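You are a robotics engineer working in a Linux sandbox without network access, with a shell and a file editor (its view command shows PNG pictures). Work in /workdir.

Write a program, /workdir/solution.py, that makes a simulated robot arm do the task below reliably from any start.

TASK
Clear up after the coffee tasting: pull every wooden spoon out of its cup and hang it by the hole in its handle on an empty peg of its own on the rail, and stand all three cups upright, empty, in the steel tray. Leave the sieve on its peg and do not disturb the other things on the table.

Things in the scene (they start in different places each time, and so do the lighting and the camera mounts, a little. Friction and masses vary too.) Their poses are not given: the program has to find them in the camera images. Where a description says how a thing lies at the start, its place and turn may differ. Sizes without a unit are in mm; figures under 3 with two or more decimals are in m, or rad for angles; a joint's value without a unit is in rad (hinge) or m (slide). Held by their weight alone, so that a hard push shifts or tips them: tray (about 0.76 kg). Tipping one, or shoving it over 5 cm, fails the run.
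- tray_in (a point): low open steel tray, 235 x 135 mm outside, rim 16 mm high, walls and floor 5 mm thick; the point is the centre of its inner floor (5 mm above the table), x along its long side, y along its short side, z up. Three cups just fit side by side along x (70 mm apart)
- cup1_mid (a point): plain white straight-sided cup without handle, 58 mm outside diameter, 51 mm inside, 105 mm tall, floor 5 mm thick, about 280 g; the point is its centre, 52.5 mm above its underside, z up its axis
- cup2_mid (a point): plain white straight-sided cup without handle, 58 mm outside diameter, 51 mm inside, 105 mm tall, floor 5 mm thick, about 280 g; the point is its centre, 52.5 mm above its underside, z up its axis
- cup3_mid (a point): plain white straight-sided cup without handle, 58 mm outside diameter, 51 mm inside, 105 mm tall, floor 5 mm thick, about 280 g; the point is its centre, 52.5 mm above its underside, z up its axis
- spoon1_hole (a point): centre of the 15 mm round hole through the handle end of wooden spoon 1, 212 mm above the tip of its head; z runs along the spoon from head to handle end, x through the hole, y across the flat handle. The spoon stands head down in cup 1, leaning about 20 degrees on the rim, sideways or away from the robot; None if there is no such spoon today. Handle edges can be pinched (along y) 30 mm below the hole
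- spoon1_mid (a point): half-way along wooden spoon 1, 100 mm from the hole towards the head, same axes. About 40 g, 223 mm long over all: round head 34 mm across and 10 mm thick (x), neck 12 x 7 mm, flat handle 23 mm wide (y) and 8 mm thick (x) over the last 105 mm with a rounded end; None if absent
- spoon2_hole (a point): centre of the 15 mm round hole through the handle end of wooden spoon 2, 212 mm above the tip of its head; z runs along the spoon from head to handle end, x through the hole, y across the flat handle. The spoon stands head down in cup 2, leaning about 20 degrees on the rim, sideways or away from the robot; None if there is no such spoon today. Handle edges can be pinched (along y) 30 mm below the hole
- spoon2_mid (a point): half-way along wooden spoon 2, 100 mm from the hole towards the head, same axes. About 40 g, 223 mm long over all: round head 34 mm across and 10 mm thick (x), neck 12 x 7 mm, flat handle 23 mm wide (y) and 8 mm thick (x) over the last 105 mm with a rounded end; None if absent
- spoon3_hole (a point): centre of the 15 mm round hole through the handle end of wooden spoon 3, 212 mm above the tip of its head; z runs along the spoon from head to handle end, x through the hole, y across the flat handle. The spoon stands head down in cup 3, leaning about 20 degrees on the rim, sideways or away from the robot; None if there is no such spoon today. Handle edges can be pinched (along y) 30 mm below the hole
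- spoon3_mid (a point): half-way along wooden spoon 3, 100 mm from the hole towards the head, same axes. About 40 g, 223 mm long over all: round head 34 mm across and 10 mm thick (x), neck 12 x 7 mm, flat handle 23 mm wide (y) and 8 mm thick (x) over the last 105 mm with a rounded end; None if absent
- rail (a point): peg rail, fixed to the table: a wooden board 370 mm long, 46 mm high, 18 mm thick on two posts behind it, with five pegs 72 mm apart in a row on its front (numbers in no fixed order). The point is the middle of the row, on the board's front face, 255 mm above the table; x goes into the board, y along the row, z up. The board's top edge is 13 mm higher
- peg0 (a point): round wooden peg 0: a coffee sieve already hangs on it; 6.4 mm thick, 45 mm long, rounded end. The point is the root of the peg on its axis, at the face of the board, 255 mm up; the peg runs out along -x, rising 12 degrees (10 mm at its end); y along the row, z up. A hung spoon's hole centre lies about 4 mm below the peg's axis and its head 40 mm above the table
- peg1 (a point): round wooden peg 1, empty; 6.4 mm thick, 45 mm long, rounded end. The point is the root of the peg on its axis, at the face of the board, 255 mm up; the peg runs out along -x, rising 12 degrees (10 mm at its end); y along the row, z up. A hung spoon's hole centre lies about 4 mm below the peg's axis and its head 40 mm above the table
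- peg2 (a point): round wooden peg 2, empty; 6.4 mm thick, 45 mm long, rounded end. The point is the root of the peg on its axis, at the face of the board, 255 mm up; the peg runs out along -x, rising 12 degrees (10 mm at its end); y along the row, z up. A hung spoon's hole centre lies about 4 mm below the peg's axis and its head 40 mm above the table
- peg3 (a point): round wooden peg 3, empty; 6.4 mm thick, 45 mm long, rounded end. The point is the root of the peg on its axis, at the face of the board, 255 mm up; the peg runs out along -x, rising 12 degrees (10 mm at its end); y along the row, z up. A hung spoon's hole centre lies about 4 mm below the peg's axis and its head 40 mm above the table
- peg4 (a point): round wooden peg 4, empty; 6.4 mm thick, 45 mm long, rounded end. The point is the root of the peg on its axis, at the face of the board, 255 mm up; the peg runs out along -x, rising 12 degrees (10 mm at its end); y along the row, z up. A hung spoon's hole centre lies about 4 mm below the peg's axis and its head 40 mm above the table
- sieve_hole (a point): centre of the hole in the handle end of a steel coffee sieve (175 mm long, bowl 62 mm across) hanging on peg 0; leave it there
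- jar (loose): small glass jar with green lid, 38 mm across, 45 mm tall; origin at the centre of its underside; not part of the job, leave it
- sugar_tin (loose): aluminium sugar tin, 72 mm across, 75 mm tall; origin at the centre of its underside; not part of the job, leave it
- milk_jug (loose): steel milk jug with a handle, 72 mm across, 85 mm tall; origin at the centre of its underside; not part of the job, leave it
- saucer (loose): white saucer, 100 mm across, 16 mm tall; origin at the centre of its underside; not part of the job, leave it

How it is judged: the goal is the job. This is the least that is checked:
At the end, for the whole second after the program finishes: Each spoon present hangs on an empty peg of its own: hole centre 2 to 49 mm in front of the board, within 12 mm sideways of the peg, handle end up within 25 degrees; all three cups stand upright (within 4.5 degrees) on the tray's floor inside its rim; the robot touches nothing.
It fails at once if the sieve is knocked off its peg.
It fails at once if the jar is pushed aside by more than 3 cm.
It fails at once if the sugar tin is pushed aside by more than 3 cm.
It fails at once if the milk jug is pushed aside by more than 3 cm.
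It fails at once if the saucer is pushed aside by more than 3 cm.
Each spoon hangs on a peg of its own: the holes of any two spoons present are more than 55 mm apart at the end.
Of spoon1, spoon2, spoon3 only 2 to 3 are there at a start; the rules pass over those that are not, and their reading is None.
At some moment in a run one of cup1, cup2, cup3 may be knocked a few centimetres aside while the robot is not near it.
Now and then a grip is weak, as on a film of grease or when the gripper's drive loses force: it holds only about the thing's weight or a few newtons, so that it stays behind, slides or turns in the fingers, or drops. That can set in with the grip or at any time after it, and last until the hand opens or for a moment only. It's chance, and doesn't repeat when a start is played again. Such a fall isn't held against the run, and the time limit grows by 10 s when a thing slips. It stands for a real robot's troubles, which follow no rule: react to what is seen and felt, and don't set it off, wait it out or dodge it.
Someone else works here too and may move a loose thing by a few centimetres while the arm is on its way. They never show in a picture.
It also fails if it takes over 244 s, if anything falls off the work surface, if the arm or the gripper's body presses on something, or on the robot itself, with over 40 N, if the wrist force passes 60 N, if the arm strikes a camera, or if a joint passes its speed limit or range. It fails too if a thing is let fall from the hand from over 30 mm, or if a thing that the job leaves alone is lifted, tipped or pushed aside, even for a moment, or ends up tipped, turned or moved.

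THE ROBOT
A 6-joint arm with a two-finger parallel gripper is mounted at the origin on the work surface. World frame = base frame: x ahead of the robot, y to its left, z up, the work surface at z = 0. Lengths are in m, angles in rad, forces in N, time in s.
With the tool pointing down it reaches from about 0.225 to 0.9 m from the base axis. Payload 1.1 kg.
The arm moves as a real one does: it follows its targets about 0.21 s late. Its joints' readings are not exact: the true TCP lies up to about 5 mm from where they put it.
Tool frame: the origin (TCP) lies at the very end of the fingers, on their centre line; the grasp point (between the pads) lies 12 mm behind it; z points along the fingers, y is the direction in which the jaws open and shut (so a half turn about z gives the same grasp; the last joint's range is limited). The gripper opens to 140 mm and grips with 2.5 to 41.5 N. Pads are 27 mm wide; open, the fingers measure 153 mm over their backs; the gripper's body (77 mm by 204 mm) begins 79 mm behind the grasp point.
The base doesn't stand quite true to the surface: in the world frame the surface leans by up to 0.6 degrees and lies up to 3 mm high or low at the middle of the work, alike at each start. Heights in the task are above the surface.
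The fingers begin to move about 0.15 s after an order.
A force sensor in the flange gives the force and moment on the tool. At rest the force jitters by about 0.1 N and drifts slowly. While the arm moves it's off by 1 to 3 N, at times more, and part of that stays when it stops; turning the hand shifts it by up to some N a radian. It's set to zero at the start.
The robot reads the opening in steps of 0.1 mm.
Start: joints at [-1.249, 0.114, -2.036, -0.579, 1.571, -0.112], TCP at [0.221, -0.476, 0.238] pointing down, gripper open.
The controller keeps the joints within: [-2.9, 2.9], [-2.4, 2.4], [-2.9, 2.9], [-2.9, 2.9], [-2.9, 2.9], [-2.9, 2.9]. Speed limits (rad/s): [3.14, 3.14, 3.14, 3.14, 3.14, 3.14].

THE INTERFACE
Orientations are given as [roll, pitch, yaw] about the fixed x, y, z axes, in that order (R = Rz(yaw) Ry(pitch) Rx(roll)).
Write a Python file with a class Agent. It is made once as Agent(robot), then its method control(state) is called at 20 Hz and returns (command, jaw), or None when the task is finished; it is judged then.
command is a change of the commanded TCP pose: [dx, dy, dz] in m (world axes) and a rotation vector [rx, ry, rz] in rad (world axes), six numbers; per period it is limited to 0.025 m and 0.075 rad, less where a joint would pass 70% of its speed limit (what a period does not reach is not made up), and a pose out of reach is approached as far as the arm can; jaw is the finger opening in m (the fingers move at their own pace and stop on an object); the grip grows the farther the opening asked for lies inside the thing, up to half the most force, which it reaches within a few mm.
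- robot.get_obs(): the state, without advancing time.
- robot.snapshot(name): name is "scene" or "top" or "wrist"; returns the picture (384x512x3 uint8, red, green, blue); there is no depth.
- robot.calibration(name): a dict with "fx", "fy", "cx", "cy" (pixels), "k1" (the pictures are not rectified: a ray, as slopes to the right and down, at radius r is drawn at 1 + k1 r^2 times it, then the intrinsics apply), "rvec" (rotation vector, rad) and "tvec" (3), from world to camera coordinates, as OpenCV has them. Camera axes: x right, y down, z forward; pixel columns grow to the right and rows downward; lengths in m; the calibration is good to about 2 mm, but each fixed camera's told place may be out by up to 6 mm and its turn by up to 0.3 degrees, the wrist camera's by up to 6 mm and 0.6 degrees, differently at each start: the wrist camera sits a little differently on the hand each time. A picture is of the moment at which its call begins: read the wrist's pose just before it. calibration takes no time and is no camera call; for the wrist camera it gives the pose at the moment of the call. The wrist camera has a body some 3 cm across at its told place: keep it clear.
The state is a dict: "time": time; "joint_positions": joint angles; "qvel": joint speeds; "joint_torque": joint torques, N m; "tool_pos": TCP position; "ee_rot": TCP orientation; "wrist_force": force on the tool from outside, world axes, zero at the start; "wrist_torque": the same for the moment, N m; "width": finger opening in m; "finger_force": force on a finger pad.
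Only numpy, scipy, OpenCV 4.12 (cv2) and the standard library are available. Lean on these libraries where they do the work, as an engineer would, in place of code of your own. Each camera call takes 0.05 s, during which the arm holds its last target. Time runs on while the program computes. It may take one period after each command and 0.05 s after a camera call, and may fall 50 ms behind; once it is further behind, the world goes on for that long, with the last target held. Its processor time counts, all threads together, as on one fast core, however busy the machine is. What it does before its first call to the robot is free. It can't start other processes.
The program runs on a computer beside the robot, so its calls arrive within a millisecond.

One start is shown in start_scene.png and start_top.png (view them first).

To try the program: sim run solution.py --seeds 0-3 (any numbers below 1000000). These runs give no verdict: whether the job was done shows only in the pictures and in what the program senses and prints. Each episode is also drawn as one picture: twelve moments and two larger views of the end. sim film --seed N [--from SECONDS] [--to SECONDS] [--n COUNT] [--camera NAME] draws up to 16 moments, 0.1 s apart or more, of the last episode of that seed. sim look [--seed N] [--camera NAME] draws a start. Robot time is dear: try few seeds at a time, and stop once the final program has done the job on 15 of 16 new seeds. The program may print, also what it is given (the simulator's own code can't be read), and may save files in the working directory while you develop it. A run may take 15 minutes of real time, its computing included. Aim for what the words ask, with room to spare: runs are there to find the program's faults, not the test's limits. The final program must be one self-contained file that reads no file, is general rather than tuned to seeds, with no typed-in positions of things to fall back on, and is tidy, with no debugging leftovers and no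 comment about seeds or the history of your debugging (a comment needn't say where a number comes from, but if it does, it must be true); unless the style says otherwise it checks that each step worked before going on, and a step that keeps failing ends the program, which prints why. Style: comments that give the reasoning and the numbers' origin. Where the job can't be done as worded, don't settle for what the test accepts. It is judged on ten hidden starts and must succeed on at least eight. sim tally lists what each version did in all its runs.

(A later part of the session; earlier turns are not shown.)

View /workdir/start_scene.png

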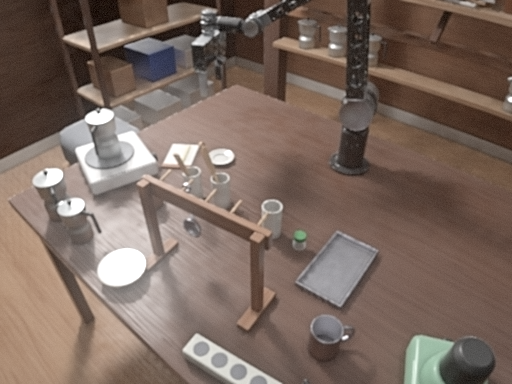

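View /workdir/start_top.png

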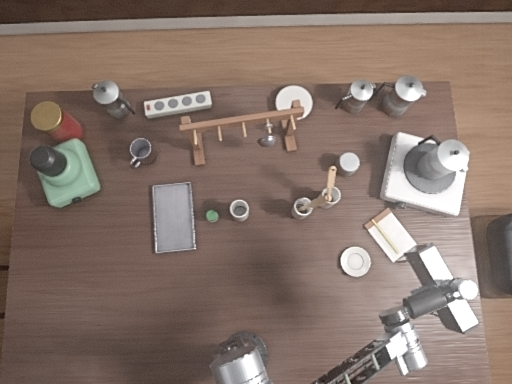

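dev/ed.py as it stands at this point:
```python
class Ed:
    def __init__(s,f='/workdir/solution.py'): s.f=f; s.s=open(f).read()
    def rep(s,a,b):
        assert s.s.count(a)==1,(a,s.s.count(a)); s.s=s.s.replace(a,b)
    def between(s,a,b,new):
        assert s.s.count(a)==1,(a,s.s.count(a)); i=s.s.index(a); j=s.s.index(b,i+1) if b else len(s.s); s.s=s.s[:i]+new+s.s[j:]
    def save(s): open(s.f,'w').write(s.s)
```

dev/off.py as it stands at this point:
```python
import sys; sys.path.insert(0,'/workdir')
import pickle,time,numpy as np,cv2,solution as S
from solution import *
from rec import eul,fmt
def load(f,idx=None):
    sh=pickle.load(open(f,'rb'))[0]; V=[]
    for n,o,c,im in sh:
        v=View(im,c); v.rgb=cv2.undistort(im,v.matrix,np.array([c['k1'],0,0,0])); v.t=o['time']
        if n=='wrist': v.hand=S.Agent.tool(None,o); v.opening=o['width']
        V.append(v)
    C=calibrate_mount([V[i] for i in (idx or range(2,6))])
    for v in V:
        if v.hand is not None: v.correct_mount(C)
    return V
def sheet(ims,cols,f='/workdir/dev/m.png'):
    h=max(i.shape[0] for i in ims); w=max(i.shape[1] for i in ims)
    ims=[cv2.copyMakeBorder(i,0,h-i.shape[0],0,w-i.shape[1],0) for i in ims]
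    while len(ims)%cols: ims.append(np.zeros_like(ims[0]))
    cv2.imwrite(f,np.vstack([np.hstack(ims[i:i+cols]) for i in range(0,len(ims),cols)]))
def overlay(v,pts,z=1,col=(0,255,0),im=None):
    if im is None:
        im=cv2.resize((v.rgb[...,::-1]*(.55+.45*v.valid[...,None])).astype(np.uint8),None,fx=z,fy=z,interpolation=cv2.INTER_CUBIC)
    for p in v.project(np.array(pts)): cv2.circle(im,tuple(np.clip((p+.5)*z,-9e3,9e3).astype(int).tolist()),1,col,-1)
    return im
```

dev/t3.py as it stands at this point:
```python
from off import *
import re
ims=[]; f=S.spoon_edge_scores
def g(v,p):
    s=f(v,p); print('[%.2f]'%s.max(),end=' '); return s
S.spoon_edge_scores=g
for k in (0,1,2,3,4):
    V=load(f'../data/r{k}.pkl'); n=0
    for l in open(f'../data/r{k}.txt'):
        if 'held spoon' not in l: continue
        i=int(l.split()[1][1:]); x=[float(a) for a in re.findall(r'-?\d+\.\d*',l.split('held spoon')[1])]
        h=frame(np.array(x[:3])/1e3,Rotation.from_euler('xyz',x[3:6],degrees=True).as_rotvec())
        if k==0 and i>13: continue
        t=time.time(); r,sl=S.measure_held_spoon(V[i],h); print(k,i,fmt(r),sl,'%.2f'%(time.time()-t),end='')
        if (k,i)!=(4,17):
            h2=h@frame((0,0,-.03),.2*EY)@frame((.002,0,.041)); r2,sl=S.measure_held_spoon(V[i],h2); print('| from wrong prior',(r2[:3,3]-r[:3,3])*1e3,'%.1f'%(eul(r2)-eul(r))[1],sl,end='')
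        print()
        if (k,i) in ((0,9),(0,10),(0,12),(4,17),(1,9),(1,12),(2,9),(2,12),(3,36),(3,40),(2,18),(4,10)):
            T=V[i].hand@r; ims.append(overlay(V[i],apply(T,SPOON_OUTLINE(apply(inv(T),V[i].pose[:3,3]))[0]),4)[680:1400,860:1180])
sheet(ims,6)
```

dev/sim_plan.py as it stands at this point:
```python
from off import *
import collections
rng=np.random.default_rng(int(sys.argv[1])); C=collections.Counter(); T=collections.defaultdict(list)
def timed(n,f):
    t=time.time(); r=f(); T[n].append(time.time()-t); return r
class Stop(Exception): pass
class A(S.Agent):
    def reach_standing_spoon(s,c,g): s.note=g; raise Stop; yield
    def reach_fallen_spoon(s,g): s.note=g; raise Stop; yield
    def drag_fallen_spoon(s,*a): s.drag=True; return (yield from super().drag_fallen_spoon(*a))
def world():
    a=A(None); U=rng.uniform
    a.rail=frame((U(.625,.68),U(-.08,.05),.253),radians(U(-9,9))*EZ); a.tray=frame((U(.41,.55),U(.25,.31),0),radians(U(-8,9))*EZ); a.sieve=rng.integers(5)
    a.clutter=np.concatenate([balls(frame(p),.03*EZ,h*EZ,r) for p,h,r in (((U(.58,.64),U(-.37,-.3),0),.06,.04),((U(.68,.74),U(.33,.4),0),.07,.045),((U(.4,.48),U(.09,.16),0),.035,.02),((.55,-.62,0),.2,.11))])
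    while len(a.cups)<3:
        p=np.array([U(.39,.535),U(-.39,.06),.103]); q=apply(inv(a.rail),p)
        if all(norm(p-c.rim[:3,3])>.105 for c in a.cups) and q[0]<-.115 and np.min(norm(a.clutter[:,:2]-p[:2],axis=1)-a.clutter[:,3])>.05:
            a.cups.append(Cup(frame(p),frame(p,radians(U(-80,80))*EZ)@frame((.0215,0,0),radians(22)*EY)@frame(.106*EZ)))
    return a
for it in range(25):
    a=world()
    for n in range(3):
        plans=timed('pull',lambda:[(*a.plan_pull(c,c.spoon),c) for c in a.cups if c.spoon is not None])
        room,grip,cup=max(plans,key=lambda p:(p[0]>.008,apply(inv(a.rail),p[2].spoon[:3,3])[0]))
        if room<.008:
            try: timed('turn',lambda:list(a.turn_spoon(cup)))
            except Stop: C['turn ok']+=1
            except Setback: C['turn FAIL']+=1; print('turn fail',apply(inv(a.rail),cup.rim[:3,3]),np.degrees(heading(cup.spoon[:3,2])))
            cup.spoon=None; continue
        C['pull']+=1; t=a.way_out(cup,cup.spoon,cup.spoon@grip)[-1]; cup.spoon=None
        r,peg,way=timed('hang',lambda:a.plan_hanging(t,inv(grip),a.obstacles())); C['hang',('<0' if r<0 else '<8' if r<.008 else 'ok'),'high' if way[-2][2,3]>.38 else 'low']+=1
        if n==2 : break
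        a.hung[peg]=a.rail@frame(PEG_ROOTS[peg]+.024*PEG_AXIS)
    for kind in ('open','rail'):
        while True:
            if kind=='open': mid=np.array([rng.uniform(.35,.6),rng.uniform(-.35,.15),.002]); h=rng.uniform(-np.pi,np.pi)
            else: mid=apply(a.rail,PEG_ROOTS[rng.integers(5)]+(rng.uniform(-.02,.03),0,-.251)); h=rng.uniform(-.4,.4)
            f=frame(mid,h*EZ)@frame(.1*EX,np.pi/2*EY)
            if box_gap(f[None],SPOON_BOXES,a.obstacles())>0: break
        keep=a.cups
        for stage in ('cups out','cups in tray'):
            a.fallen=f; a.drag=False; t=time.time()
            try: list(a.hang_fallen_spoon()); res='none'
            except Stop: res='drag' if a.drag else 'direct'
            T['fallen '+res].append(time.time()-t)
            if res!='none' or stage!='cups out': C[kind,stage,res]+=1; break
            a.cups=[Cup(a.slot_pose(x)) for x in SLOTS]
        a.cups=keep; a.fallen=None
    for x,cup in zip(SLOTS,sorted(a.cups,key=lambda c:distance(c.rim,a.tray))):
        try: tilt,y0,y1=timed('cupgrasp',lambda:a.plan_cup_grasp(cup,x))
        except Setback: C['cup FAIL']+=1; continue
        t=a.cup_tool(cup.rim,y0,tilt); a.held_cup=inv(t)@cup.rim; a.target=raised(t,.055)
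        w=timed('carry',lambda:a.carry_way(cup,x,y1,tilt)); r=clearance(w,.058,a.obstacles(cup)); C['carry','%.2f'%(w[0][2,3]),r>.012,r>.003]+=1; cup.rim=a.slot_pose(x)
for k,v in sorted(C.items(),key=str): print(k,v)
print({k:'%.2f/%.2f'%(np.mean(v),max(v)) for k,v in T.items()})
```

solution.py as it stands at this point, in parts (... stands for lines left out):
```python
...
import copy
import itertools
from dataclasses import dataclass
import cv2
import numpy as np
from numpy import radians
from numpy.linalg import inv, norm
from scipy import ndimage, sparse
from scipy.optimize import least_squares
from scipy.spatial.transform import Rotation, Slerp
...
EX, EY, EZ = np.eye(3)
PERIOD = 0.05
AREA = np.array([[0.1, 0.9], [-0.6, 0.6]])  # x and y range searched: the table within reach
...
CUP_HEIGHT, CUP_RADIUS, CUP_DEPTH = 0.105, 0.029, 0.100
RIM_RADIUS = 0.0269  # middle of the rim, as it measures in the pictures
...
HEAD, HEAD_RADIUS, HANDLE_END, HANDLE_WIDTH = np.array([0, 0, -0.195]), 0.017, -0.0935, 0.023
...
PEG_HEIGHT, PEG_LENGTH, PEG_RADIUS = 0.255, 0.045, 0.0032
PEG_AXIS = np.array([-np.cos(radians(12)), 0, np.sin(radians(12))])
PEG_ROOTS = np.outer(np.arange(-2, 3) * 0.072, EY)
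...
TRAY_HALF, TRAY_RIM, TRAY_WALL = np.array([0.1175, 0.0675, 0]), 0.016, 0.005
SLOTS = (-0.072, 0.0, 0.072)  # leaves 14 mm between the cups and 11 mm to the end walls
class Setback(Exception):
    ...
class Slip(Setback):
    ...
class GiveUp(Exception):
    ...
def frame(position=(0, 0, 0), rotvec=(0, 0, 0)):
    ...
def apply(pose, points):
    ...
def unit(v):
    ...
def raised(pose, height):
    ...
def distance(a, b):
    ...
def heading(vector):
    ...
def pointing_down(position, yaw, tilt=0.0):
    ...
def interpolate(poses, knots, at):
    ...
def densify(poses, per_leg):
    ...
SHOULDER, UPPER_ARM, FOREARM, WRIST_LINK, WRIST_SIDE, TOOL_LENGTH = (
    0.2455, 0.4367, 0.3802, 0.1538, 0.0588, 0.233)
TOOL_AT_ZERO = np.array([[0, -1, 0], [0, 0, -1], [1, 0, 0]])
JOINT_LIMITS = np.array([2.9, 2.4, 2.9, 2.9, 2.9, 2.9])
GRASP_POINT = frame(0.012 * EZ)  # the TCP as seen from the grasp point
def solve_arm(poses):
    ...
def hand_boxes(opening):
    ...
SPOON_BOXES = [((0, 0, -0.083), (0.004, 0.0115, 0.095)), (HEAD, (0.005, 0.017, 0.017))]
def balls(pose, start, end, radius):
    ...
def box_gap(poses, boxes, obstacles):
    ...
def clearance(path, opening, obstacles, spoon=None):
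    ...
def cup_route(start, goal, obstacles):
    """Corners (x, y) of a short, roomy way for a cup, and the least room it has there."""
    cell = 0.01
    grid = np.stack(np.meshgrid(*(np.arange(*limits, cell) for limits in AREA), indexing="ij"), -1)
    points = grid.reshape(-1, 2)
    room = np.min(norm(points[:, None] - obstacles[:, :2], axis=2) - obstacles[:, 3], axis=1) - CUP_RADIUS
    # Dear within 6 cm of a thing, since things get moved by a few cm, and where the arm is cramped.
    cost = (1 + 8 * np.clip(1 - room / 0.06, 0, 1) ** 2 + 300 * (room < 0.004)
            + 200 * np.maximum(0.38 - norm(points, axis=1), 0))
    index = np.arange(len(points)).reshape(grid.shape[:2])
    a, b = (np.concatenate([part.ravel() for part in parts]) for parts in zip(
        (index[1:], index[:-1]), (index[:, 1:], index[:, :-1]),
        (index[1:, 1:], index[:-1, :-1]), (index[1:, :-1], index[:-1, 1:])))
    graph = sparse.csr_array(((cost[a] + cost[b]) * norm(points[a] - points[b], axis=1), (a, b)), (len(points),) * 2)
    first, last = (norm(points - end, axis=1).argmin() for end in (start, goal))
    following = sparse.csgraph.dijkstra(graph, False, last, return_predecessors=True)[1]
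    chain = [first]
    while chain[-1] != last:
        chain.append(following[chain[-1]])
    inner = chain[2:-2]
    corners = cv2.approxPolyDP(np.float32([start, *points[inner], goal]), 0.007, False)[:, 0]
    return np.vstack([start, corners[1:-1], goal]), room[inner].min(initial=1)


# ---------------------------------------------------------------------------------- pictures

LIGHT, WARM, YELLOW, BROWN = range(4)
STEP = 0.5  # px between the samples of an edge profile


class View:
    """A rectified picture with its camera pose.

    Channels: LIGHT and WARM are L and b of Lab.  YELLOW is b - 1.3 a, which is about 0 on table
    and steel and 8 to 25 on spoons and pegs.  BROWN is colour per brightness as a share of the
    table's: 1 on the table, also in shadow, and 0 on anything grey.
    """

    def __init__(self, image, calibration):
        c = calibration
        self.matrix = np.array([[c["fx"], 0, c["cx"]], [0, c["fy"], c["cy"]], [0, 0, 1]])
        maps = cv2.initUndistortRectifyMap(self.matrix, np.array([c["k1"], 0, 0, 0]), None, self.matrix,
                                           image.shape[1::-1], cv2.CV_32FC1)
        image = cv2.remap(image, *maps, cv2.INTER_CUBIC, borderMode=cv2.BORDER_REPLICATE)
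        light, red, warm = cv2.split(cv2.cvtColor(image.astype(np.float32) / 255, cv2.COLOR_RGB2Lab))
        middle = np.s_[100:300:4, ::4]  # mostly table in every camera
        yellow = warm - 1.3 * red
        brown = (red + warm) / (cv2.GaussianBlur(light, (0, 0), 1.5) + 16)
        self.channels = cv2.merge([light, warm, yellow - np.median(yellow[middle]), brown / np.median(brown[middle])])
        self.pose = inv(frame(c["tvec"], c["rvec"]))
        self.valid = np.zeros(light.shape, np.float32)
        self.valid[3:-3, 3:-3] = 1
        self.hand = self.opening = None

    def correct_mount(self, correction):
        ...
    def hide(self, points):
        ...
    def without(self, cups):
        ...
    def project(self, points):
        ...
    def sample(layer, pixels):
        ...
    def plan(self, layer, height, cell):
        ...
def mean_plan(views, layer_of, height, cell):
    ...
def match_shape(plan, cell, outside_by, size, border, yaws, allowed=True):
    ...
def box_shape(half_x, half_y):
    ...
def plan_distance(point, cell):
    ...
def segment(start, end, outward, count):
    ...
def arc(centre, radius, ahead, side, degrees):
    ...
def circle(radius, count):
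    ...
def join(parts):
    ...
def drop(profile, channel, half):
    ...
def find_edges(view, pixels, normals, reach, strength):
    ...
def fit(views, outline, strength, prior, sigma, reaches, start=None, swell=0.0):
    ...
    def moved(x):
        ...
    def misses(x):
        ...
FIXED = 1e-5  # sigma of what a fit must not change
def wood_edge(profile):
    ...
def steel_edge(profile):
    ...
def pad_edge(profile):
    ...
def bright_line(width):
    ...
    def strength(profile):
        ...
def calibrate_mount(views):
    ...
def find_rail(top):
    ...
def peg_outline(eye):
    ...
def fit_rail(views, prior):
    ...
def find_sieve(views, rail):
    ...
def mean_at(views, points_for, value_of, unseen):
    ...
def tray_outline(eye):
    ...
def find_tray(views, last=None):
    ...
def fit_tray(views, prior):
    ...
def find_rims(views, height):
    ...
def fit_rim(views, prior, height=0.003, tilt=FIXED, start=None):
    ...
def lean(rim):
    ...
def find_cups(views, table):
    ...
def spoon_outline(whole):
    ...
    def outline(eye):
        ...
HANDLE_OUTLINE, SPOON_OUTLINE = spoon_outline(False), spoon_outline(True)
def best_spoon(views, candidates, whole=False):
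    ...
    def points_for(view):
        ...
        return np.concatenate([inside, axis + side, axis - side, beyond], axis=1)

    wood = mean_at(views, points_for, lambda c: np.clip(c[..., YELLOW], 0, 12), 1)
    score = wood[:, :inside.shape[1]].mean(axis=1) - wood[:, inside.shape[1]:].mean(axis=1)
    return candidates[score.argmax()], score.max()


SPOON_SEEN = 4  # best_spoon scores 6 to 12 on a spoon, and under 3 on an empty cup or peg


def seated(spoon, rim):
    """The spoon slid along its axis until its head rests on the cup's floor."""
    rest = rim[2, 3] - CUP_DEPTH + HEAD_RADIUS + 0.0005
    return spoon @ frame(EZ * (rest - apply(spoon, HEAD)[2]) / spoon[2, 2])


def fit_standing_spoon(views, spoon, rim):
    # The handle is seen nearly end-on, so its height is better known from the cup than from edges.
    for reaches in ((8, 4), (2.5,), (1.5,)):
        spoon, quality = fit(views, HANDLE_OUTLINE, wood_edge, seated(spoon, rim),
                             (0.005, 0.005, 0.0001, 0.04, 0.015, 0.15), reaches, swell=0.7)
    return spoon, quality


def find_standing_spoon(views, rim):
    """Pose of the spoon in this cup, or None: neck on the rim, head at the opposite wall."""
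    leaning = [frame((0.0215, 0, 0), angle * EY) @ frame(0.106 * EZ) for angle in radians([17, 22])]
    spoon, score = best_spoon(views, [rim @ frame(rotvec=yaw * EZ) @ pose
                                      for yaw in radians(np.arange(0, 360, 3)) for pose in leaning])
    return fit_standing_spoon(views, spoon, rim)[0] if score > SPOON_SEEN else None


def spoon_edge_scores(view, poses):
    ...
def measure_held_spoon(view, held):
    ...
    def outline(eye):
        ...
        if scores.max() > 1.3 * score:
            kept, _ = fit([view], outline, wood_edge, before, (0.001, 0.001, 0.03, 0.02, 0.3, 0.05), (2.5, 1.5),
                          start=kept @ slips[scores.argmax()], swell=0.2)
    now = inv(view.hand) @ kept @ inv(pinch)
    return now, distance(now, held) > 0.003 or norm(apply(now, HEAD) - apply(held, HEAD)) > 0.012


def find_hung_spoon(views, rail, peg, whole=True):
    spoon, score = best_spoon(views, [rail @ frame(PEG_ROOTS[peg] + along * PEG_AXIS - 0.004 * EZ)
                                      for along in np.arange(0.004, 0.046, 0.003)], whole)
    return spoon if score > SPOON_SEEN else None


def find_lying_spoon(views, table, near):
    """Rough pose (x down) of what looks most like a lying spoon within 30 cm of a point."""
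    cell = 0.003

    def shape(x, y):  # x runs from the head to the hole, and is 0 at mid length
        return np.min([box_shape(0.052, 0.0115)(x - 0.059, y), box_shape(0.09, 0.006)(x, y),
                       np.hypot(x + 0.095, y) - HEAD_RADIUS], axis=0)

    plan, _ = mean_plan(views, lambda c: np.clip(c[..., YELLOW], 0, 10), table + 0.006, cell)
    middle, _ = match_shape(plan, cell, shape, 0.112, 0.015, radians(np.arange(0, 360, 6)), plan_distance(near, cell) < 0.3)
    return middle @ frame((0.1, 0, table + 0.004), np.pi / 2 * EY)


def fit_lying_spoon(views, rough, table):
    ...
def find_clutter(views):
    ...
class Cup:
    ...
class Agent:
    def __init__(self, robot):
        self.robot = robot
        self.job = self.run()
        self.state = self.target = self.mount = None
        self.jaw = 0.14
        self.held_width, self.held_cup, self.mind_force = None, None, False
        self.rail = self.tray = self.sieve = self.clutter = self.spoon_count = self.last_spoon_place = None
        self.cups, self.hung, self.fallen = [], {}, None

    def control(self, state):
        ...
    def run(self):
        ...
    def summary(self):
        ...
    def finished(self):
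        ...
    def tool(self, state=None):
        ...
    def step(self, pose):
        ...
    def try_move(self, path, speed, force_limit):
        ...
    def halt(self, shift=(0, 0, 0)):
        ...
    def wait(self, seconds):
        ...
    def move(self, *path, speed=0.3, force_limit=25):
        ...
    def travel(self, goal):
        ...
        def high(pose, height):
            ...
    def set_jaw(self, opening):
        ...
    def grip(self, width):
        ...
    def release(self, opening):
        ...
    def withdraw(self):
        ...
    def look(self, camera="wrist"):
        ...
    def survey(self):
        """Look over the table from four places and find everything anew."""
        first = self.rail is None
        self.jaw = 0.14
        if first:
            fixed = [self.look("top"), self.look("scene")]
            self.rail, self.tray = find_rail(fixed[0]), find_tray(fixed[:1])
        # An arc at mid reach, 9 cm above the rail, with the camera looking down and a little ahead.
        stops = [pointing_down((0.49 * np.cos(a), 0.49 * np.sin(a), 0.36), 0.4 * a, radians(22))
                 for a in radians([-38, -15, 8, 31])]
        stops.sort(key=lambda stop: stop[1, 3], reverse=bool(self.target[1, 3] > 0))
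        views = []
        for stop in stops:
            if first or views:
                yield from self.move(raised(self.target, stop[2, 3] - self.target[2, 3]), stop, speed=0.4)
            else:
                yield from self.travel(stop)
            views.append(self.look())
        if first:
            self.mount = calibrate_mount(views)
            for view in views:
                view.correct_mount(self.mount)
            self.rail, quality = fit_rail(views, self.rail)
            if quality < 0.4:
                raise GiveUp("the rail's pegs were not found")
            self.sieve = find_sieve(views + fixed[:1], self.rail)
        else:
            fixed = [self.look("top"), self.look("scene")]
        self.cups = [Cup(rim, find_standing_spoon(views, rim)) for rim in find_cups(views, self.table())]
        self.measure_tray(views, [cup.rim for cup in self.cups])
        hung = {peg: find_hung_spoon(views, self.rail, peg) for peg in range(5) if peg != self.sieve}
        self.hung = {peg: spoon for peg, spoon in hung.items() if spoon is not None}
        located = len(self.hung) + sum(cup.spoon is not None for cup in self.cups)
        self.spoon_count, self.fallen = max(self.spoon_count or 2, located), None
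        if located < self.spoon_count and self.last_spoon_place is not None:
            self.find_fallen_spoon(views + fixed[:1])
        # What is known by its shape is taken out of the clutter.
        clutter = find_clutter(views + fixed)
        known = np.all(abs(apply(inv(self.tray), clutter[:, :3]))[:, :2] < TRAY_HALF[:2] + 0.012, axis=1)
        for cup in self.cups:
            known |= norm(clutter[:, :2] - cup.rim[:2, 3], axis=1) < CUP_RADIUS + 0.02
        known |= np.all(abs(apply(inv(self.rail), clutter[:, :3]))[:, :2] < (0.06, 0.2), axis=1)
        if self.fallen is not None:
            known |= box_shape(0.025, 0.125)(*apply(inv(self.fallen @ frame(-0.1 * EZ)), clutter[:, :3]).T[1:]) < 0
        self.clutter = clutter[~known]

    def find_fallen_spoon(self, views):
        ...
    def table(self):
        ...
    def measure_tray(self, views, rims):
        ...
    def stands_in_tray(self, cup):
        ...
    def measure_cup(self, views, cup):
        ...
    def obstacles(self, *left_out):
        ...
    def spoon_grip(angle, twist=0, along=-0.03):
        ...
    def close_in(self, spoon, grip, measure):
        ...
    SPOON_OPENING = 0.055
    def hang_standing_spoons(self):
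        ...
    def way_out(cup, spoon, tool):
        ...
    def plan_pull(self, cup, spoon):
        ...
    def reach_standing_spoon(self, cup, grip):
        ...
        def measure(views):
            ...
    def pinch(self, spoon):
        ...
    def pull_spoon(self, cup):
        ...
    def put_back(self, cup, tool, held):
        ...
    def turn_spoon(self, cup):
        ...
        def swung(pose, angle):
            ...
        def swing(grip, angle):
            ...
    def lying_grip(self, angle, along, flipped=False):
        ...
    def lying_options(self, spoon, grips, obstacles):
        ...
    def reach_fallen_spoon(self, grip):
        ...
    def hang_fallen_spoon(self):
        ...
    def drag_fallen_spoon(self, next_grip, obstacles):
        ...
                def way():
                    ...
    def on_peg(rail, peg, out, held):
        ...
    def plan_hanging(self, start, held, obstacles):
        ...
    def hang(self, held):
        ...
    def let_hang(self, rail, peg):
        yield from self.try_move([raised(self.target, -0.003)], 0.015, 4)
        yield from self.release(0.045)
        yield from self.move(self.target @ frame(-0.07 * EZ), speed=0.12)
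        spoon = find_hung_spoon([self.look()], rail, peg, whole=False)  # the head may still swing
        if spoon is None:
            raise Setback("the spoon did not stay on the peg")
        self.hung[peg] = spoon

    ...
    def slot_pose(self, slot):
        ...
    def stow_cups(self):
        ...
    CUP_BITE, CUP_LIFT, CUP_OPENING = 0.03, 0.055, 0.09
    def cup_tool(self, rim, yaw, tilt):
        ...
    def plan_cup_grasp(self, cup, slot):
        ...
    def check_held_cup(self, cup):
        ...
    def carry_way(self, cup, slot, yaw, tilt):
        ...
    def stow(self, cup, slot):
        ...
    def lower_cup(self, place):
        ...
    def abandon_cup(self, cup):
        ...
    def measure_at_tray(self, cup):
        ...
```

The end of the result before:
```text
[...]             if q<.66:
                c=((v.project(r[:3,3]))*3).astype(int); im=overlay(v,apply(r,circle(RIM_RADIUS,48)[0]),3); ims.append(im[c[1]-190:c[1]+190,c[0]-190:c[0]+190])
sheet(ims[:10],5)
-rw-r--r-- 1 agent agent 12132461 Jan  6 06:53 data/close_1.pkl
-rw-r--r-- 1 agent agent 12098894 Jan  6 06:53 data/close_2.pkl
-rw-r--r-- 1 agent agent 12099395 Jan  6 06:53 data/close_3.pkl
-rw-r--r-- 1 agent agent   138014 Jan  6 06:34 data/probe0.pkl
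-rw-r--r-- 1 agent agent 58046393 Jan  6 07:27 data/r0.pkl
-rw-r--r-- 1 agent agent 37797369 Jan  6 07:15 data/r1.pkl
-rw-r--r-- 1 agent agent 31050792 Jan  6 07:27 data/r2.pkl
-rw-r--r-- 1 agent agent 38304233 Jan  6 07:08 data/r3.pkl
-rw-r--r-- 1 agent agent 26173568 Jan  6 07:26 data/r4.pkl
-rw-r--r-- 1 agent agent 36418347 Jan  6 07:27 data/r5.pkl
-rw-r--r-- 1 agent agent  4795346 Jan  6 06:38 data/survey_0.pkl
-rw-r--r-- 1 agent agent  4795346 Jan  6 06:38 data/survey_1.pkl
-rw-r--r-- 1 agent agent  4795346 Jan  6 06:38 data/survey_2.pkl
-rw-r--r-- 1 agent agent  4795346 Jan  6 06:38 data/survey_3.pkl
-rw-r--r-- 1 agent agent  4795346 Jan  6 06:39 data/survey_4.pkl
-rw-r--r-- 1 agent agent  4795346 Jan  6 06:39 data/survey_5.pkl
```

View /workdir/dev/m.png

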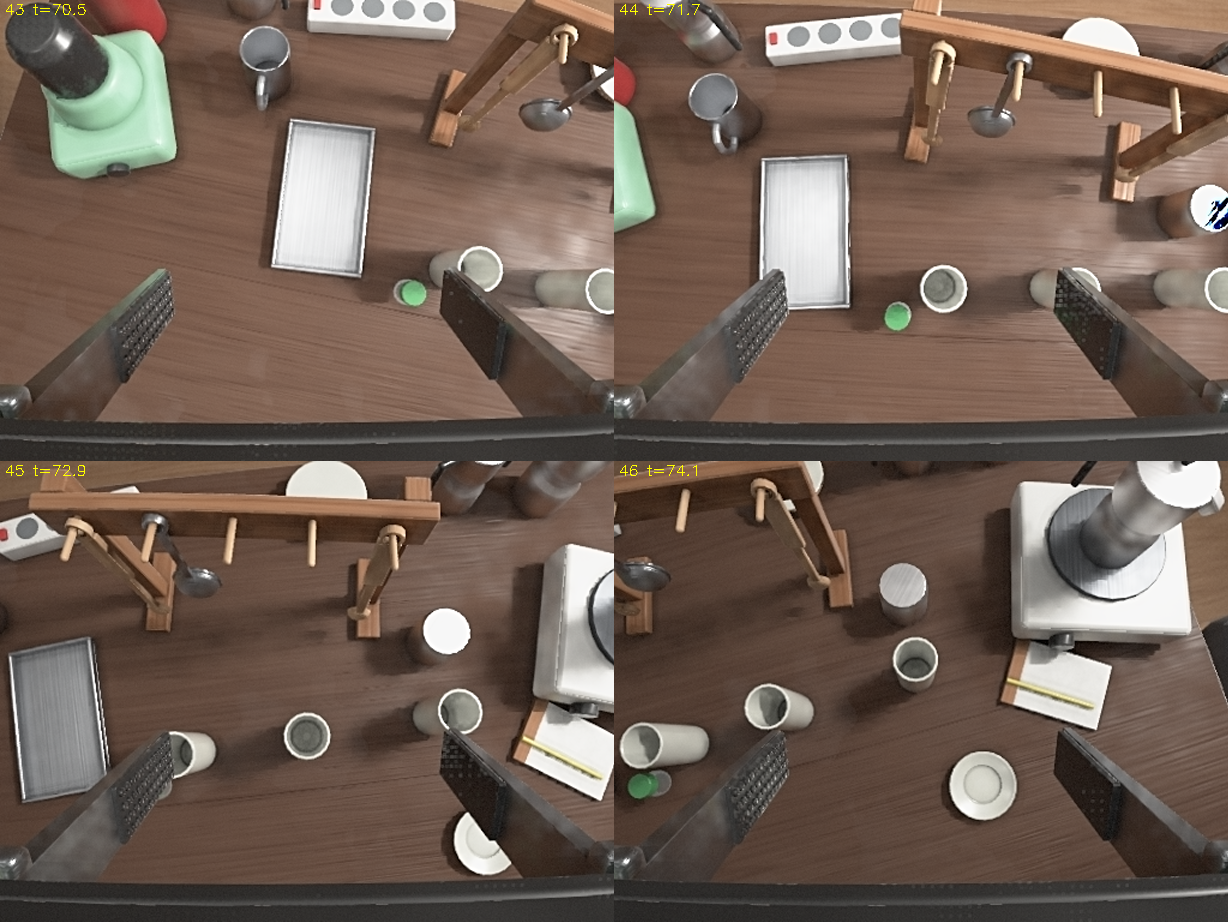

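```bash
cd /workdir && python3 - <<'E'
import sys; sys.path.insert(0,'dev')
from ed import Ed
e=Ed()
e.rep("yellow = warm - 1.3 * red","yellow = warm - 1.3 * abs(red)")
e.rep("YELLOW is b - 1.3 a, which is about 0 on table\n    and steel and 8 to 25 on spoons and pegs.","YELLOW is b - 1.3 |a|, which is about 0 on table\n    and steel, less on green, and 8 to 25 on spoons and pegs.")
e.save()
E
cd dev; cat > t5.py <<'E'
from off import *
A=S.Agent(None)
def score(views,cands,val,whole=True):
    old=S.mean_at
    S.mean_at=lambda v,p,f,u: old(v,p,val,u)
    r=best_spoon(views,cands,whole)[1]; S.mean_at=old; return r
var={'cur':lambda c:np.clip(c[...,YELLOW],0,12),
 'norm':lambda c:np.clip(c[...,YELLOW]*55/(c[...,LIGHT]+16),0,12),
 'hue':lambda c:np.clip((c[...,YELLOW]-.2*c[...,WARM])*80/(c[...,LIGHT]+16),0,12),
 'hue2':lambda c:np.clip((c[...,YELLOW]-.3*c[...,WARM]+2)*90/(c[...,LIGHT]+16),0,12)}
for k in range(6):
    V=load(f'../data/r{k}.pkl'); A.rail,_=fit_rail(V[2:6],find_rail(V[0])); sv=find_sieve(V[2:6],A.rail)
    tops=[i for i,v in enumerate(V) if v.hand is None][2::2]
    for W in [V[2:6]]+[V[i-4:i] for i in tops[-1:]]:
        rims=find_cups(W,A.table())
        leaning=[frame((0.0215,0,0),a*EY)@frame(.106*EZ) for a in radians([17,22])]
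        for n,f in var.items():
            print(k,'%5.0f'%W[0].t,n.ljust(5),'pegs',*['%5.1f'%score(W,[A.rail@frame(PEG_ROOTS[p]+a*PEG_AXIS-.004*EZ) for a in np.arange(.004,.046,.003)],f) for p in range(5) if p!=sv],
             ' cups',*['%5.1f'%score(W,[r@frame(rotvec=y*EZ)@p for y in radians(np.arange(0,360,3)) for p in leaning],f,False) for r in rims])
E
python3 t5.py
```

```text
0     3 cur   pegs   1.5   0.6   1.4   0.8  cups   0.6   7.3   8.8
0     3 norm  pegs   0.9   0.3   0.8   0.6  cups   0.8   5.0   6.1
0     3 hue   pegs   0.9   0.6   1.0   0.8  cups   0.7   4.4   6.1
0     3 hue2  pegs   1.1   0.6   1.2   0.9  cups   1.8   4.9   6.8
0   144 cur   pegs   4.5   0.6   1.5   4.6  cups   1.6   0.8   2.1
0   144 norm  pegs   3.6   0.3   0.8   4.0  cups   1.6   0.7   2.4
0   144 hue   pegs   3.5   0.4   1.1   3.6  cups   1.2   0.6   2.2
0   144 hue2  pegs   4.4   0.5   1.2   4.3  cups   2.7   1.5   2.6
1     3 cur   pegs   1.0   1.0   1.7   1.7  cups  10.9  11.4  11.8
1     3 norm  pegs   0.7   0.9   1.1   1.2  cups  10.2   9.3  11.2
1     3 hue   pegs   1.3   1.1   1.1   1.5  cups  11.2  10.4  11.6
1     3 hue2  pegs   1.5   1.2   1.2   1.7  cups  11.1  10.8  11.7
1   123 cur   pegs   8.8   9.3   9.0   1.9  cups   0.6   0.6   0.7
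1   123 norm  pegs   8.1   8.9   8.4   1.3  cups   0.9   0.5   0.4
1   123 hue   pegs   9.2   9.7   9.4   1.5  cups   1.0   0.5   0.4
1   123 hue2  pegs   9.5   9.7   9.4   1.7  cups   1.4   1.1   1.0
2     3 cur   pegs   2.2   2.3   0.9   1.8  cups  11.3   0.7  10.1
2     3 norm  pegs   1.4   1.7   0.6   1.3  cups   9.0   0.5   8.6
2     3 hue   pegs   1.3   1.8   1.0   1.0  cups   8.7   0.4   8.4
2     3 hue2  pegs   1.2   2.0   1.1   1.1  cups   8.8   1.6   9.5
2   100 cur   pegs   7.0   2.3   7.3   1.9  cups   0.3   0.5   0.4
2   100 norm  pegs   5.7   1.8   5.9   1.3  cups   0.4   0.3   0.6
2   100 hue   pegs   6.1   1.9   6.1   1.0  cups   0.5   0.4   0.6
2   100 hue2  pegs   6.6   2.1   6.7   1.1  cups   1.5   1.1   1.8
3     2 cur   pegs   1.5   2.1   1.1   2.0  cups   8.6   9.7   1.6
3     2 norm  pegs   1.0   1.4   1.0   1.1  cups   8.4   8.1   1.3
3     2 hue   pegs   1.5   1.5   0.8   1.4  cups   7.8   8.0   1.3
3     2 hue2  pegs   1.5   1.7   0.9   1.6  cups   9.1   9.2   2.1
3   114 cur   pegs   7.8   7.4   0.9   1.7  cups   1.4   1.4   1.0
3   114 norm  pegs   6.5   5.9   0.8   1.0  cups   1.1   1.4   0.5
3   114 hue   pegs   6.6   6.0   0.8   1.4  cups   1.3   1.4   0.6
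3   114 hue2  pegs   7.4   6.3   0.9   1.5  cups   1.8   2.1   1.6
4     3 cur   pegs   1.9   1.6   1.0   1.8  cups  10.8   7.7   0.9
4     3 norm  pegs   1.2   1.0   0.8   1.2  cups   8.6   6.7   0.8
4     3 hue   pegs   1.6   1.5   0.9   1.4  cups   8.9   6.4   0.6
4     3 hue2  pegs   1.7   1.6   1.1   1.6  cups   9.4   7.6   1.5
4    83 cur   pegs   5.8   7.0   1.0   1.7  cups   0.2   1.0   0.3
4    83 norm  pegs   5.2   5.8   0.7   1.1  cups   0.2   1.1   0.3
4    83 hue   pegs   4.9   5.4   1.0   1.3  cups   0.2   1.1   0.3
4    83 hue2  pegs   5.8   6.1   1.1   1.5  cups   0.8   1.3   0.8
5     3 cur   pegs   0.3   0.8   0.9   1.4  cups   0.7  10.7  11.0
5     3 norm  pegs   0.2   0.3   0.9   1.1  cups   0.7   7.9   8.8
5     3 hue   pegs   0.6   1.1   0.7   1.4  cups   0.9   8.6   9.1
5     3 hue2  pegs   0.8   1.2   0.8   1.5  cups   1.4   9.5  10.3
5   106 cur   pegs   8.2   9.1   0.9   1.5  cups   0.6   0.3   0.4
5   106 norm  pegs   6.0   7.0   0.9   1.2  cups   0.5   0.2   0.3
5   106 hue   pegs   8.1   8.3   0.6   1.5  cups   0.6   0.2   0.3
5   106 hue2  pegs   8.6   9.0   0.8   1.6  cups   1.5   0.6   0.8
```

```bash
cd /workdir && python3 - <<'E'
import sys; sys.path.insert(0,'dev')
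from ed import Ed
e=Ed()
e.between("def find_hung_spoon(","def find_lying_spoon",'''def best_hung_spoon(views, rail, peg, whole=True):
    return best_spoon(views, [rail @ frame(PEG_ROOTS[peg] + along * PEG_AXIS - 0.004 * EZ)
                              for along in np.arange(0.004, 0.046, 0.003)], whole)


''')
e.rep('''        hung = {peg: find_hung_spoon(views, self.rail, peg) for peg in range(5) if peg != self.sieve}
        self.hung = {peg: spoon for peg, spoon in hung.items() if spoon is not None}
''','''        # A bare peg scores the same each time, within 0.3; a spoon on it adds 3 or more.
        pegs = {peg: best_hung_spoon(views, self.rail, peg) for peg in range(5) if peg != self.sieve}
        self.bare_pegs = self.bare_pegs or {peg: score for peg, (_, score) in pegs.items()}
        self.hung = {peg: spoon for peg, (spoon, score) in pegs.items() if score > self.bare_pegs[peg] + 1.5}
''')
e.rep("self.cups, self.hung, self.fallen = [], {}, None","self.cups, self.hung, self.bare_pegs, self.fallen = [], {}, {}, None")
e.rep('''        spoon = find_hung_spoon([self.look()], rail, peg, whole=False)  # the head may still swing
        if spoon is None:
''','''        spoon, score = best_hung_spoon([self.look()], rail, peg, whole=False)  # the head may still swing
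        if score < SPOON_SEEN:
''')
e.rep('''    return fit_standing_spoon(views, spoon, rim)[0] if score > SPOON_SEEN else None
''','''    if score < SPOON_SEEN:
        return None
    spoon, quality = fit_standing_spoon(views, spoon, rim)
    return spoon if quality > 0.5 else None
''')
e.rep("SPOON_SEEN = 4  # best_spoon scores 6 to 12 on a spoon, and under 3 on an empty cup or peg","SPOON_SEEN = 4  # best_spoon scores 7 to 12 on a spoon in a cup, and under 2.5 on an empty cup")
e.save()
E
grep -h "fit_standing_spoon" data/r[1-5].txt | awk '{print $NF}' | sort -n | head -8 | tr '\n' ' '; echo
cd dev; python3 - <<'E'
import pickle,numpy as np
for k,ts in ((0,(12.7,26.5)),(2,(28.9,53.8)),(5,(11.8,81))):
    L=pickle.load(open(f'../data/r{k}.pkl','rb'))[1]
    for t in ts:
        print(k,t); print('  '+' | '.join('%.1f %.1f w%.1f z%.0f F%.1f'%(s['time'],s['finger_force'],s['width']*1e3,s['tool_pos'][2]*1e3,s['wrist_force'][2]) for s in L[::2] if t-1.6<s['time']<t+1.2))
E
cat > t6.py <<'E'
import sys; sys.argv=['',0]
exec(open('sim_plan.py').read().split('for it in range')[0])
for it in range(40):
    a=world()
    for c in a.cups: c.spoon=None
    while True:
        mid=np.array([rng.uniform(.35,.6),rng.uniform(-.35,.15),.002]); h=rng.uniform(-np.pi,np.pi)
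        f=frame(mid,h*EZ)@frame(.1*EX,np.pi/2*EY)
        if box_gap(f[None],SPOON_BOXES,a.obstacles())>0: break
    a.fallen=f; ob=a.obstacles(f); g=a.lying_grip(80,-.035); t=f@g
    j,u,w=solve_arm(t[None])
    r,peg,way=a.plan_hanging(t,inv(g),ob)
    J,U,_=solve_arm(densify([t,*way],6))
    print('%5.2f %5.2f h%5.0f'%(*mid[:2],np.degrees(h)),'grip usable',u[0],'q6 %.1f'%j[0,5],'room %.3f'%clearance([t@frame(-.08*EZ),t],.055,ob),'hang %.3f'%r,''.join('.x'[not x] for x in U), J[np.argmin(U)] if not U.all() else '')
E
python3 t6.py
```

```text
0.75 0.79 0.79 0.80 0.82 0.83 0.83 0.84 
0 12.7
  11.2 0.0 w55.0 z213 F-4.3 | 11.3 0.0 w55.0 z209 F-3.4 | 11.4 0.0 w55.0 z203 F-3.6 | 11.5 0.0 w55.0 z197 F-4.8 | 11.6 0.0 w55.0 z189 F-4.3 | 11.7 0.0 w55.0 z181 F-3.8 | 11.8 0.0 w55.0 z173 F-4.2 | 11.9 0.0 w55.0 z168 F-4.7 | 12.0 0.0 w55.0 z166 F-4.4 | 12.1 0.0 w55.0 z165 F-4.3 | 12.2 0.0 w55.0 z164 F-4.2 | 12.3 0.0 w50.3 z164 F-4.3 | 12.4 0.0 w31.4 z164 F-4.2 | 12.5 20.7 w23.0 z164 F-4.0 | 12.6 20.7 w23.0 z164 F-3.6 | 12.7 10.0 w22.9 z164 F-4.5 | 12.8 9.4 w22.9 z166 F-4.9 | 12.9 9.4 w22.9 z167 F-4.4 | 13.0 9.4 w22.9 z166 F-4.4 | 13.1 9.4 w22.9 z165 F-3.8 | 13.2 9.4 w22.9 z165 F-3.8 | 13.3 9.4 w22.9 z165 F-3.4 | 13.4 0.0 w27.6 z164 F-3.9 | 13.5 0.0 w43.8 z164 F-3.8 | 13.6 0.0 w47.4 z164 F-4.0 | 13.7 0.0 w47.8 z164 F-4.1 | 13.8 0.0 w48.0 z164 F-4.0
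0 26.5
  25.0 0.0 w55.0 z220 F-3.8 | 25.1 0.0 w55.0 z212 F-4.0 | 25.2 0.0 w55.0 z204 F-3.8 | 25.3 0.0 w55.0 z197 F-3.0 | 25.4 0.0 w55.0 z189 F-3.2 | 25.5 0.0 w55.0 z181 F-3.7 | 25.6 0.0 w55.0 z173 F-4.2 | 25.7 0.0 w55.0 z167 F-3.6 | 25.8 0.0 w55.0 z163 F-3.1 | 25.9 0.0 w55.0 z162 F-3.3 | 26.0 0.0 w55.0 z162 F-3.0 | 26.1 0.0 w55.0 z162 F-3.1 | 26.2 0.0 w41.5 z162 F-3.1 | 26.3 20.8 w22.9 z162 F-2.9 | 26.4 20.7 w22.9 z162 F-3.2 | 26.5 11.7 w22.9 z162 F-3.2 | 26.6 4.2 w23.0 z162 F-4.0 | 26.7 20.8 w22.9 z162 F-4.0 | 26.8 20.7 w22.9 z162 F-4.2 | 26.9 20.7 w22.9 z162 F-4.2 | 27.0 20.8 w22.9 z162 F-3.6 | 27.1 20.8 w22.9 z162 F-3.3 | 27.2 0.0 w27.5 z162 F-3.9 | 27.3 0.0 w43.8 z162 F-3.9 | 27.4 0.0 w47.4 z162 F-4.0 | 27.5 0.0 w47.8 z162 F-4.0 | 27.6 0.0 w48.0 z162 F-3.9
2 28.9
  27.3 20.7 w22.9 z195 F-0.2 | 27.4 20.7 w22.9 z204 F0.1 | 27.5 20.7 w22.9 z214 F-0.2 | 27.6 20.7 w22.9 z223 F-0.5 | 27.7 20.7 w22.9 z233 F0.5 | 27.8 20.7 w22.9 z243 F-0.3 | 27.9 20.7 w22.9 z253 F-0.5 | 28.0 20.7 w22.9 z262 F-0.1 | 28.1 20.7 w22.9 z272 F0.4 | 28.2 20.7 w22.9 z281 F0.6 | 28.3 20.7 w22.9 z288 F0.5 | 28.4 20.7 w22.9 z290 F0.5 | 28.5 20.7 w22.9 z290 F0.0 | 28.7 20.7 w22.9 z290 F0.2 | 28.8 20.7 w22.9 z291 F0.0 | 28.9 20.7 w22.9 z295 F0.2 | 29.0 6.6 w22.9 z297 F-0.2 | 29.1 20.7 w22.9 z301 F-0.3 | 29.2 20.7 w22.9 z305 F0.4 | 29.3 20.7 w22.9 z309 F1.4 | 29.4 20.7 w22.9 z305 F2.6 | 29.5 20.7 w22.9 z290 F1.1 | 29.6 20.7 w22.9 z270 F0.7 | 29.7 20.7 w22.9 z252 F0.7 | 29.8 20.8 w22.9 z242 F0.0 | 29.9 20.8 w22.9 z238 F0.4 | 30.0 20.8 w22.9 z237 F1.0 | 30.1 20.8 w22.9 z237 F0.7
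2 53.8
  52.2 0.0 w90.0 z98 F0.9 | 52.3 0.0 w90.0 z91 F-0.2 | 52.4 0.0 w90.0 z83 F-0.5 | 52.5 0.0 w90.0 z77 F-0.1 | 52.6 0.0 w90.0 z75 F0.4 | 52.7 0.0 w90.0 z75 F0.5 | 52.8 0.0 w90.0 z75 F0.3 | 52.9 0.0 w90.0 z75 F0.4 | 53.0 0.0 w76.5 z74 F0.3 | 53.1 20.8 w57.9 z74 F0.3 | 53.2 20.7 w57.9 z74 F1.6 | 53.3 18.1 w56.4 z74 F0.2 | 53.4 18.2 w56.4 z75 F-2.4 | 53.5 18.2 w56.4 z80 F-2.9 | 53.6 18.2 w56.4 z88 F-1.8 | 53.7 18.2 w56.3 z97 F-1.6 | 53.8 0.0 w51.4 z106 F-0.4 | 53.9 0.0 w48.4 z115 F0.6 | 54.0 0.0 w48.1 z117 F0.9 | 54.1 0.0 w48.0 z112 F0.6 | 54.2 0.0 w61.5 z108 F-0.3 | 54.3 0.0 w71.7 z107 F0.5 | 54.4 0.0 w72.9 z107 F0.4 | 54.5 0.0 w73.0 z107 F0.3 | 54.6 0.0 w73.2 z107 F0.3 | 54.7 0.0 w73.2 z108 F-0.2 | 54.8 0.0 w73.2 z113 F0.0 | 54.9 0.0 w73.2 z120 F0.1
5 11.8
  10.2 0.0 w55.0 z230 F-3.1 | 10.3 0.0 w55.0 z227 F-2.1 | 10.4 0.0 w55.0 z220 F-2.8 | 10.5 0.0 w55.0 z212 F-2.7 | 10.6 0.0 w55.0 z204 F-3.2 | 10.7 0.0 w55.0 z196 F-2.6 | 10.8 0.0 w55.0 z188 F-2.6 | 10.9 0.0 w55.0 z180 F-2.8 | 11.0 0.0 w55.0 z172 F-2.1 | 11.1 0.0 w55.0 z167 F-3.7 | 11.2 0.0 w55.0 z165 F-3.2 | 11.4 0.0 w55.0 z165 F-3.2 | 11.5 0.0 w55.0 z165 F-3.0 | 11.6 0.0 w41.5 z164 F-3.1 | 11.7 20.8 w23.3 z164 F-2.5 | 11.8 20.7 w23.3 z164 F-2.5 | 11.9 11.6 w23.5 z164 F-2.9 | 12.0 1.8 w23.0 z165 F-2.9 | 12.1 1.8 w23.0 z165 F-3.2 | 12.2 1.8 w23.0 z165 F-3.2 | 12.3 1.8 w23.0 z165 F-2.8 | 12.4 1.8 w23.0 z165 F-2.9 | 12.5 1.8 w23.0 z164 F-2.9 | 12.6 0.0 w27.8 z164 F-3.0 | 12.7 0.0 w43.9 z164 F-2.8 | 12.8 0.0 w47.5 z164 F-2.6 | 12.9 0.0 w48.0 z164 F-2.8 | 13.0 0.0 w48.1 z164 F-2.8
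5 81
  79.5 0.0 w90.0 z76 F-0.6 | 79.6 0.0 w90.0 z74 F-0.6 | 79.7 0.0 w90.0 z73 F-0.6 | 79.8 0.0 w90.0 z73 F-0.6 | 79.9 0.0 w85.2 z73 F-0.3 | 80.0 0.0 w66.4 z73 F-0.1 | 80.1 20.7 w56.9 z73 F0.4 | 80.2 20.7 w56.9 z73 F0.9 | 80.3 20.7 w56.9 z73 F-2.4 | 80.4 20.7 w56.9 z74 F-3.5 | 80.5 20.7 w56.9 z81 F-3.5 | 80.6 20.7 w56.9 z91 F-4.3 | 80.7 20.7 w56.9 z100 F-3.0 | 80.8 20.7 w56.9 z109 F-4.0 | 80.9 20.5 w56.4 z118 F-2.1 | 81.0 20.6 w55.9 z124 F-2.6 | 81.1 0.0 w49.0 z127 F-0.9 | 81.2 0.0 w48.1 z127 F-1.1 | 81.3 0.0 w48.0 z127 F-0.9 | 81.4 0.0 w61.5 z127 F-0.6 | 81.5 0.0 w71.9 z127 F-0.6 | 81.6 0.0 w73.2 z127 F-0.8 | 81.7 0.0 w73.3 z127 F-0.6 | 81.8 0.0 w73.4 z127 F-0.7 | 81.9 0.0 w73.4 z128 F-1.3 | 82.0 0.0 w73.4 z133 F-1.5 | 82.1 0.0 w73.4 z140 F-1.3 | 82.2 0.0 w73.4 z148 F-0.7
 0.52 -0.03 h   42 grip usable True q6 -0.7 room -0.036 hang -0.036 ......................... 
 0.55 -0.23 h  136 grip usable True q6 -2.8 room -0.011 hang -0.011 ......................... 
 0.53  0.11 h  168 grip usable True q6 -2.8 room -0.021 hang -0.021 ......................... 
 0.50 -0.07 h  111 grip usable True q6 -2.0 room 0.015 hang 0.010 ......................... 
 0.59  0.04 h  -69 grip usable True q6 1.0 room -0.028 hang -0.027 ......................... 
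 0.49 -0.25 h    9 grip usable True q6 -0.6 room -0.006 hang -0.006 ......................... 
 0.57 -0.11 h  149 grip usable False q6 -2.8 room -1.000 hang -1.000 xxxxxxxxxxxxx............ [-0.2  0.7 -2.3 -1.6  1.5 -2.8]
 0.57 -0.31 h   75 grip usable True q6 -1.7 room 0.006 hang 0.003 ......................... 
 0.37 -0.11 h  -26 grip usable True q6 0.0 room -0.002 hang -0.002 ......................... 
 0.38  0.01 h  -79 grip usable True q6 1.0 room -0.013 hang -0.013 ......................... 
 0.35  0.01 h   78 grip usable True q6 -1.2 room 0.003 hang 0.003 ......................... 
 0.40  0.14 h -141 grip usable True q6 2.5 room 0.052 hang 0.022 ......................... 
 0.40  0.12 h -146 grip usable True q6 2.6 room -0.012 hang -0.012 ......................... 
 0.48 -0.12 h  -77 grip usable True q6 0.8 room -0.009 hang -0.009 ......................... 
 0.38 -0.10 h  114 grip usable True q6 -2.2 room 0.059 hang 0.022 ......................... 
 0.41  0.12 h  -22 grip usable True q6 0.4 room -0.030 hang -0.018 ......................... 
 0.54  0.08 h  -66 grip usable True q6 1.0 room -0.029 hang -0.029 ......................... 
 0.36 -0.16 h  -10 grip usable True q6 -0.3 room -0.014 hang -0.014 ......................... 
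 0.35  0.01 h   64 grip usable True q6 -1.0 room -0.013 hang -0.013 ......................... 
 0.54 -0.29 h  -91 grip usable True q6 0.9 room -0.024 hang -0.009 ......................... 
 0.36 -0.02 h -101 grip usable True q6 1.3 room 0.043 hang 0.025 ......................... 
 0.40  0.11 h -108 grip usable True q6 1.8 room 0.058 hang 0.022 ......................... 
 0.55 -0.12 h   83 grip usable True q6 -1.6 room -0.036 hang -0.036 ......................... 
 0.50 -0.34 h -140 grip usable True q6 1.6 room 0.030 hang 0.005 ......................... 
 0.57 -0.06 h  -27 grip usable True q6 0.2 room -0.040 hang -0.030 ......................... 
 0.58  0.03 h   -2 grip usable True q6 -0.0 room -0.045 hang -0.036 ......................... 
 0.53  0.00 h   66 grip usable True q6 -1.1 room -0.022 hang -0.023 ......................... 
 0.59 -0.03 h  147 grip usable True q6 -2.6 room -0.020 hang -0.020 ......................... 
 0.42 -0.01 h   74 grip usable True q6 -1.2 room -0.002 hang -0.002 ......................... 
 0.56 -0.01 h  158 grip usable True q6 -2.8 room 0.009 hang -0.010 ......................... 
 0.35  0.06 h   -1 grip usable True q6 0.0 room -0.008 hang -0.008 ......................... 
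 0.37 -0.18 h   66 grip usable True q6 -1.5 room 0.009 hang 0.009 ......................... 
 0.57 -0.09 h   88 grip usable True q6 -1.6 room -0.023 hang -0.014 ......................... 
 0.43 -0.11 h -141 grip usable True q6 1.9 room -0.015 hang -0.015 ......................... 
 0.52  0.04 h  -37 grip usable True q6 0.5 room -0.018 hang -0.018 ......................... 
 0.35 -0.27 h   14 grip usable True q6 -0.8 room -0.005 hang -0.005 ......................... 
 0.43 -0.04 h  157 grip usable False q6 -2.9 room -1.000 hang -1.000 xxxxxxxxxxxxx............ [-0.2  0.7 -2.7 -2.   1.5 -2.9]
 0.44  0.13 h -121 grip usable True q6 2.1 room -0.005 hang -0.019 ......................... 
 0.51 -0.08 h  -30 grip usable True q6 0.2 room -0.024 hang -0.025 ......................... 
 0.35  0.04 h -177 grip usable False q6 3.0 room -1.000 hang -1.000 xxxxxxxxxxxxxx..........x [-0.1  1.1 -2.9 -2.7  1.6  3. ]
```

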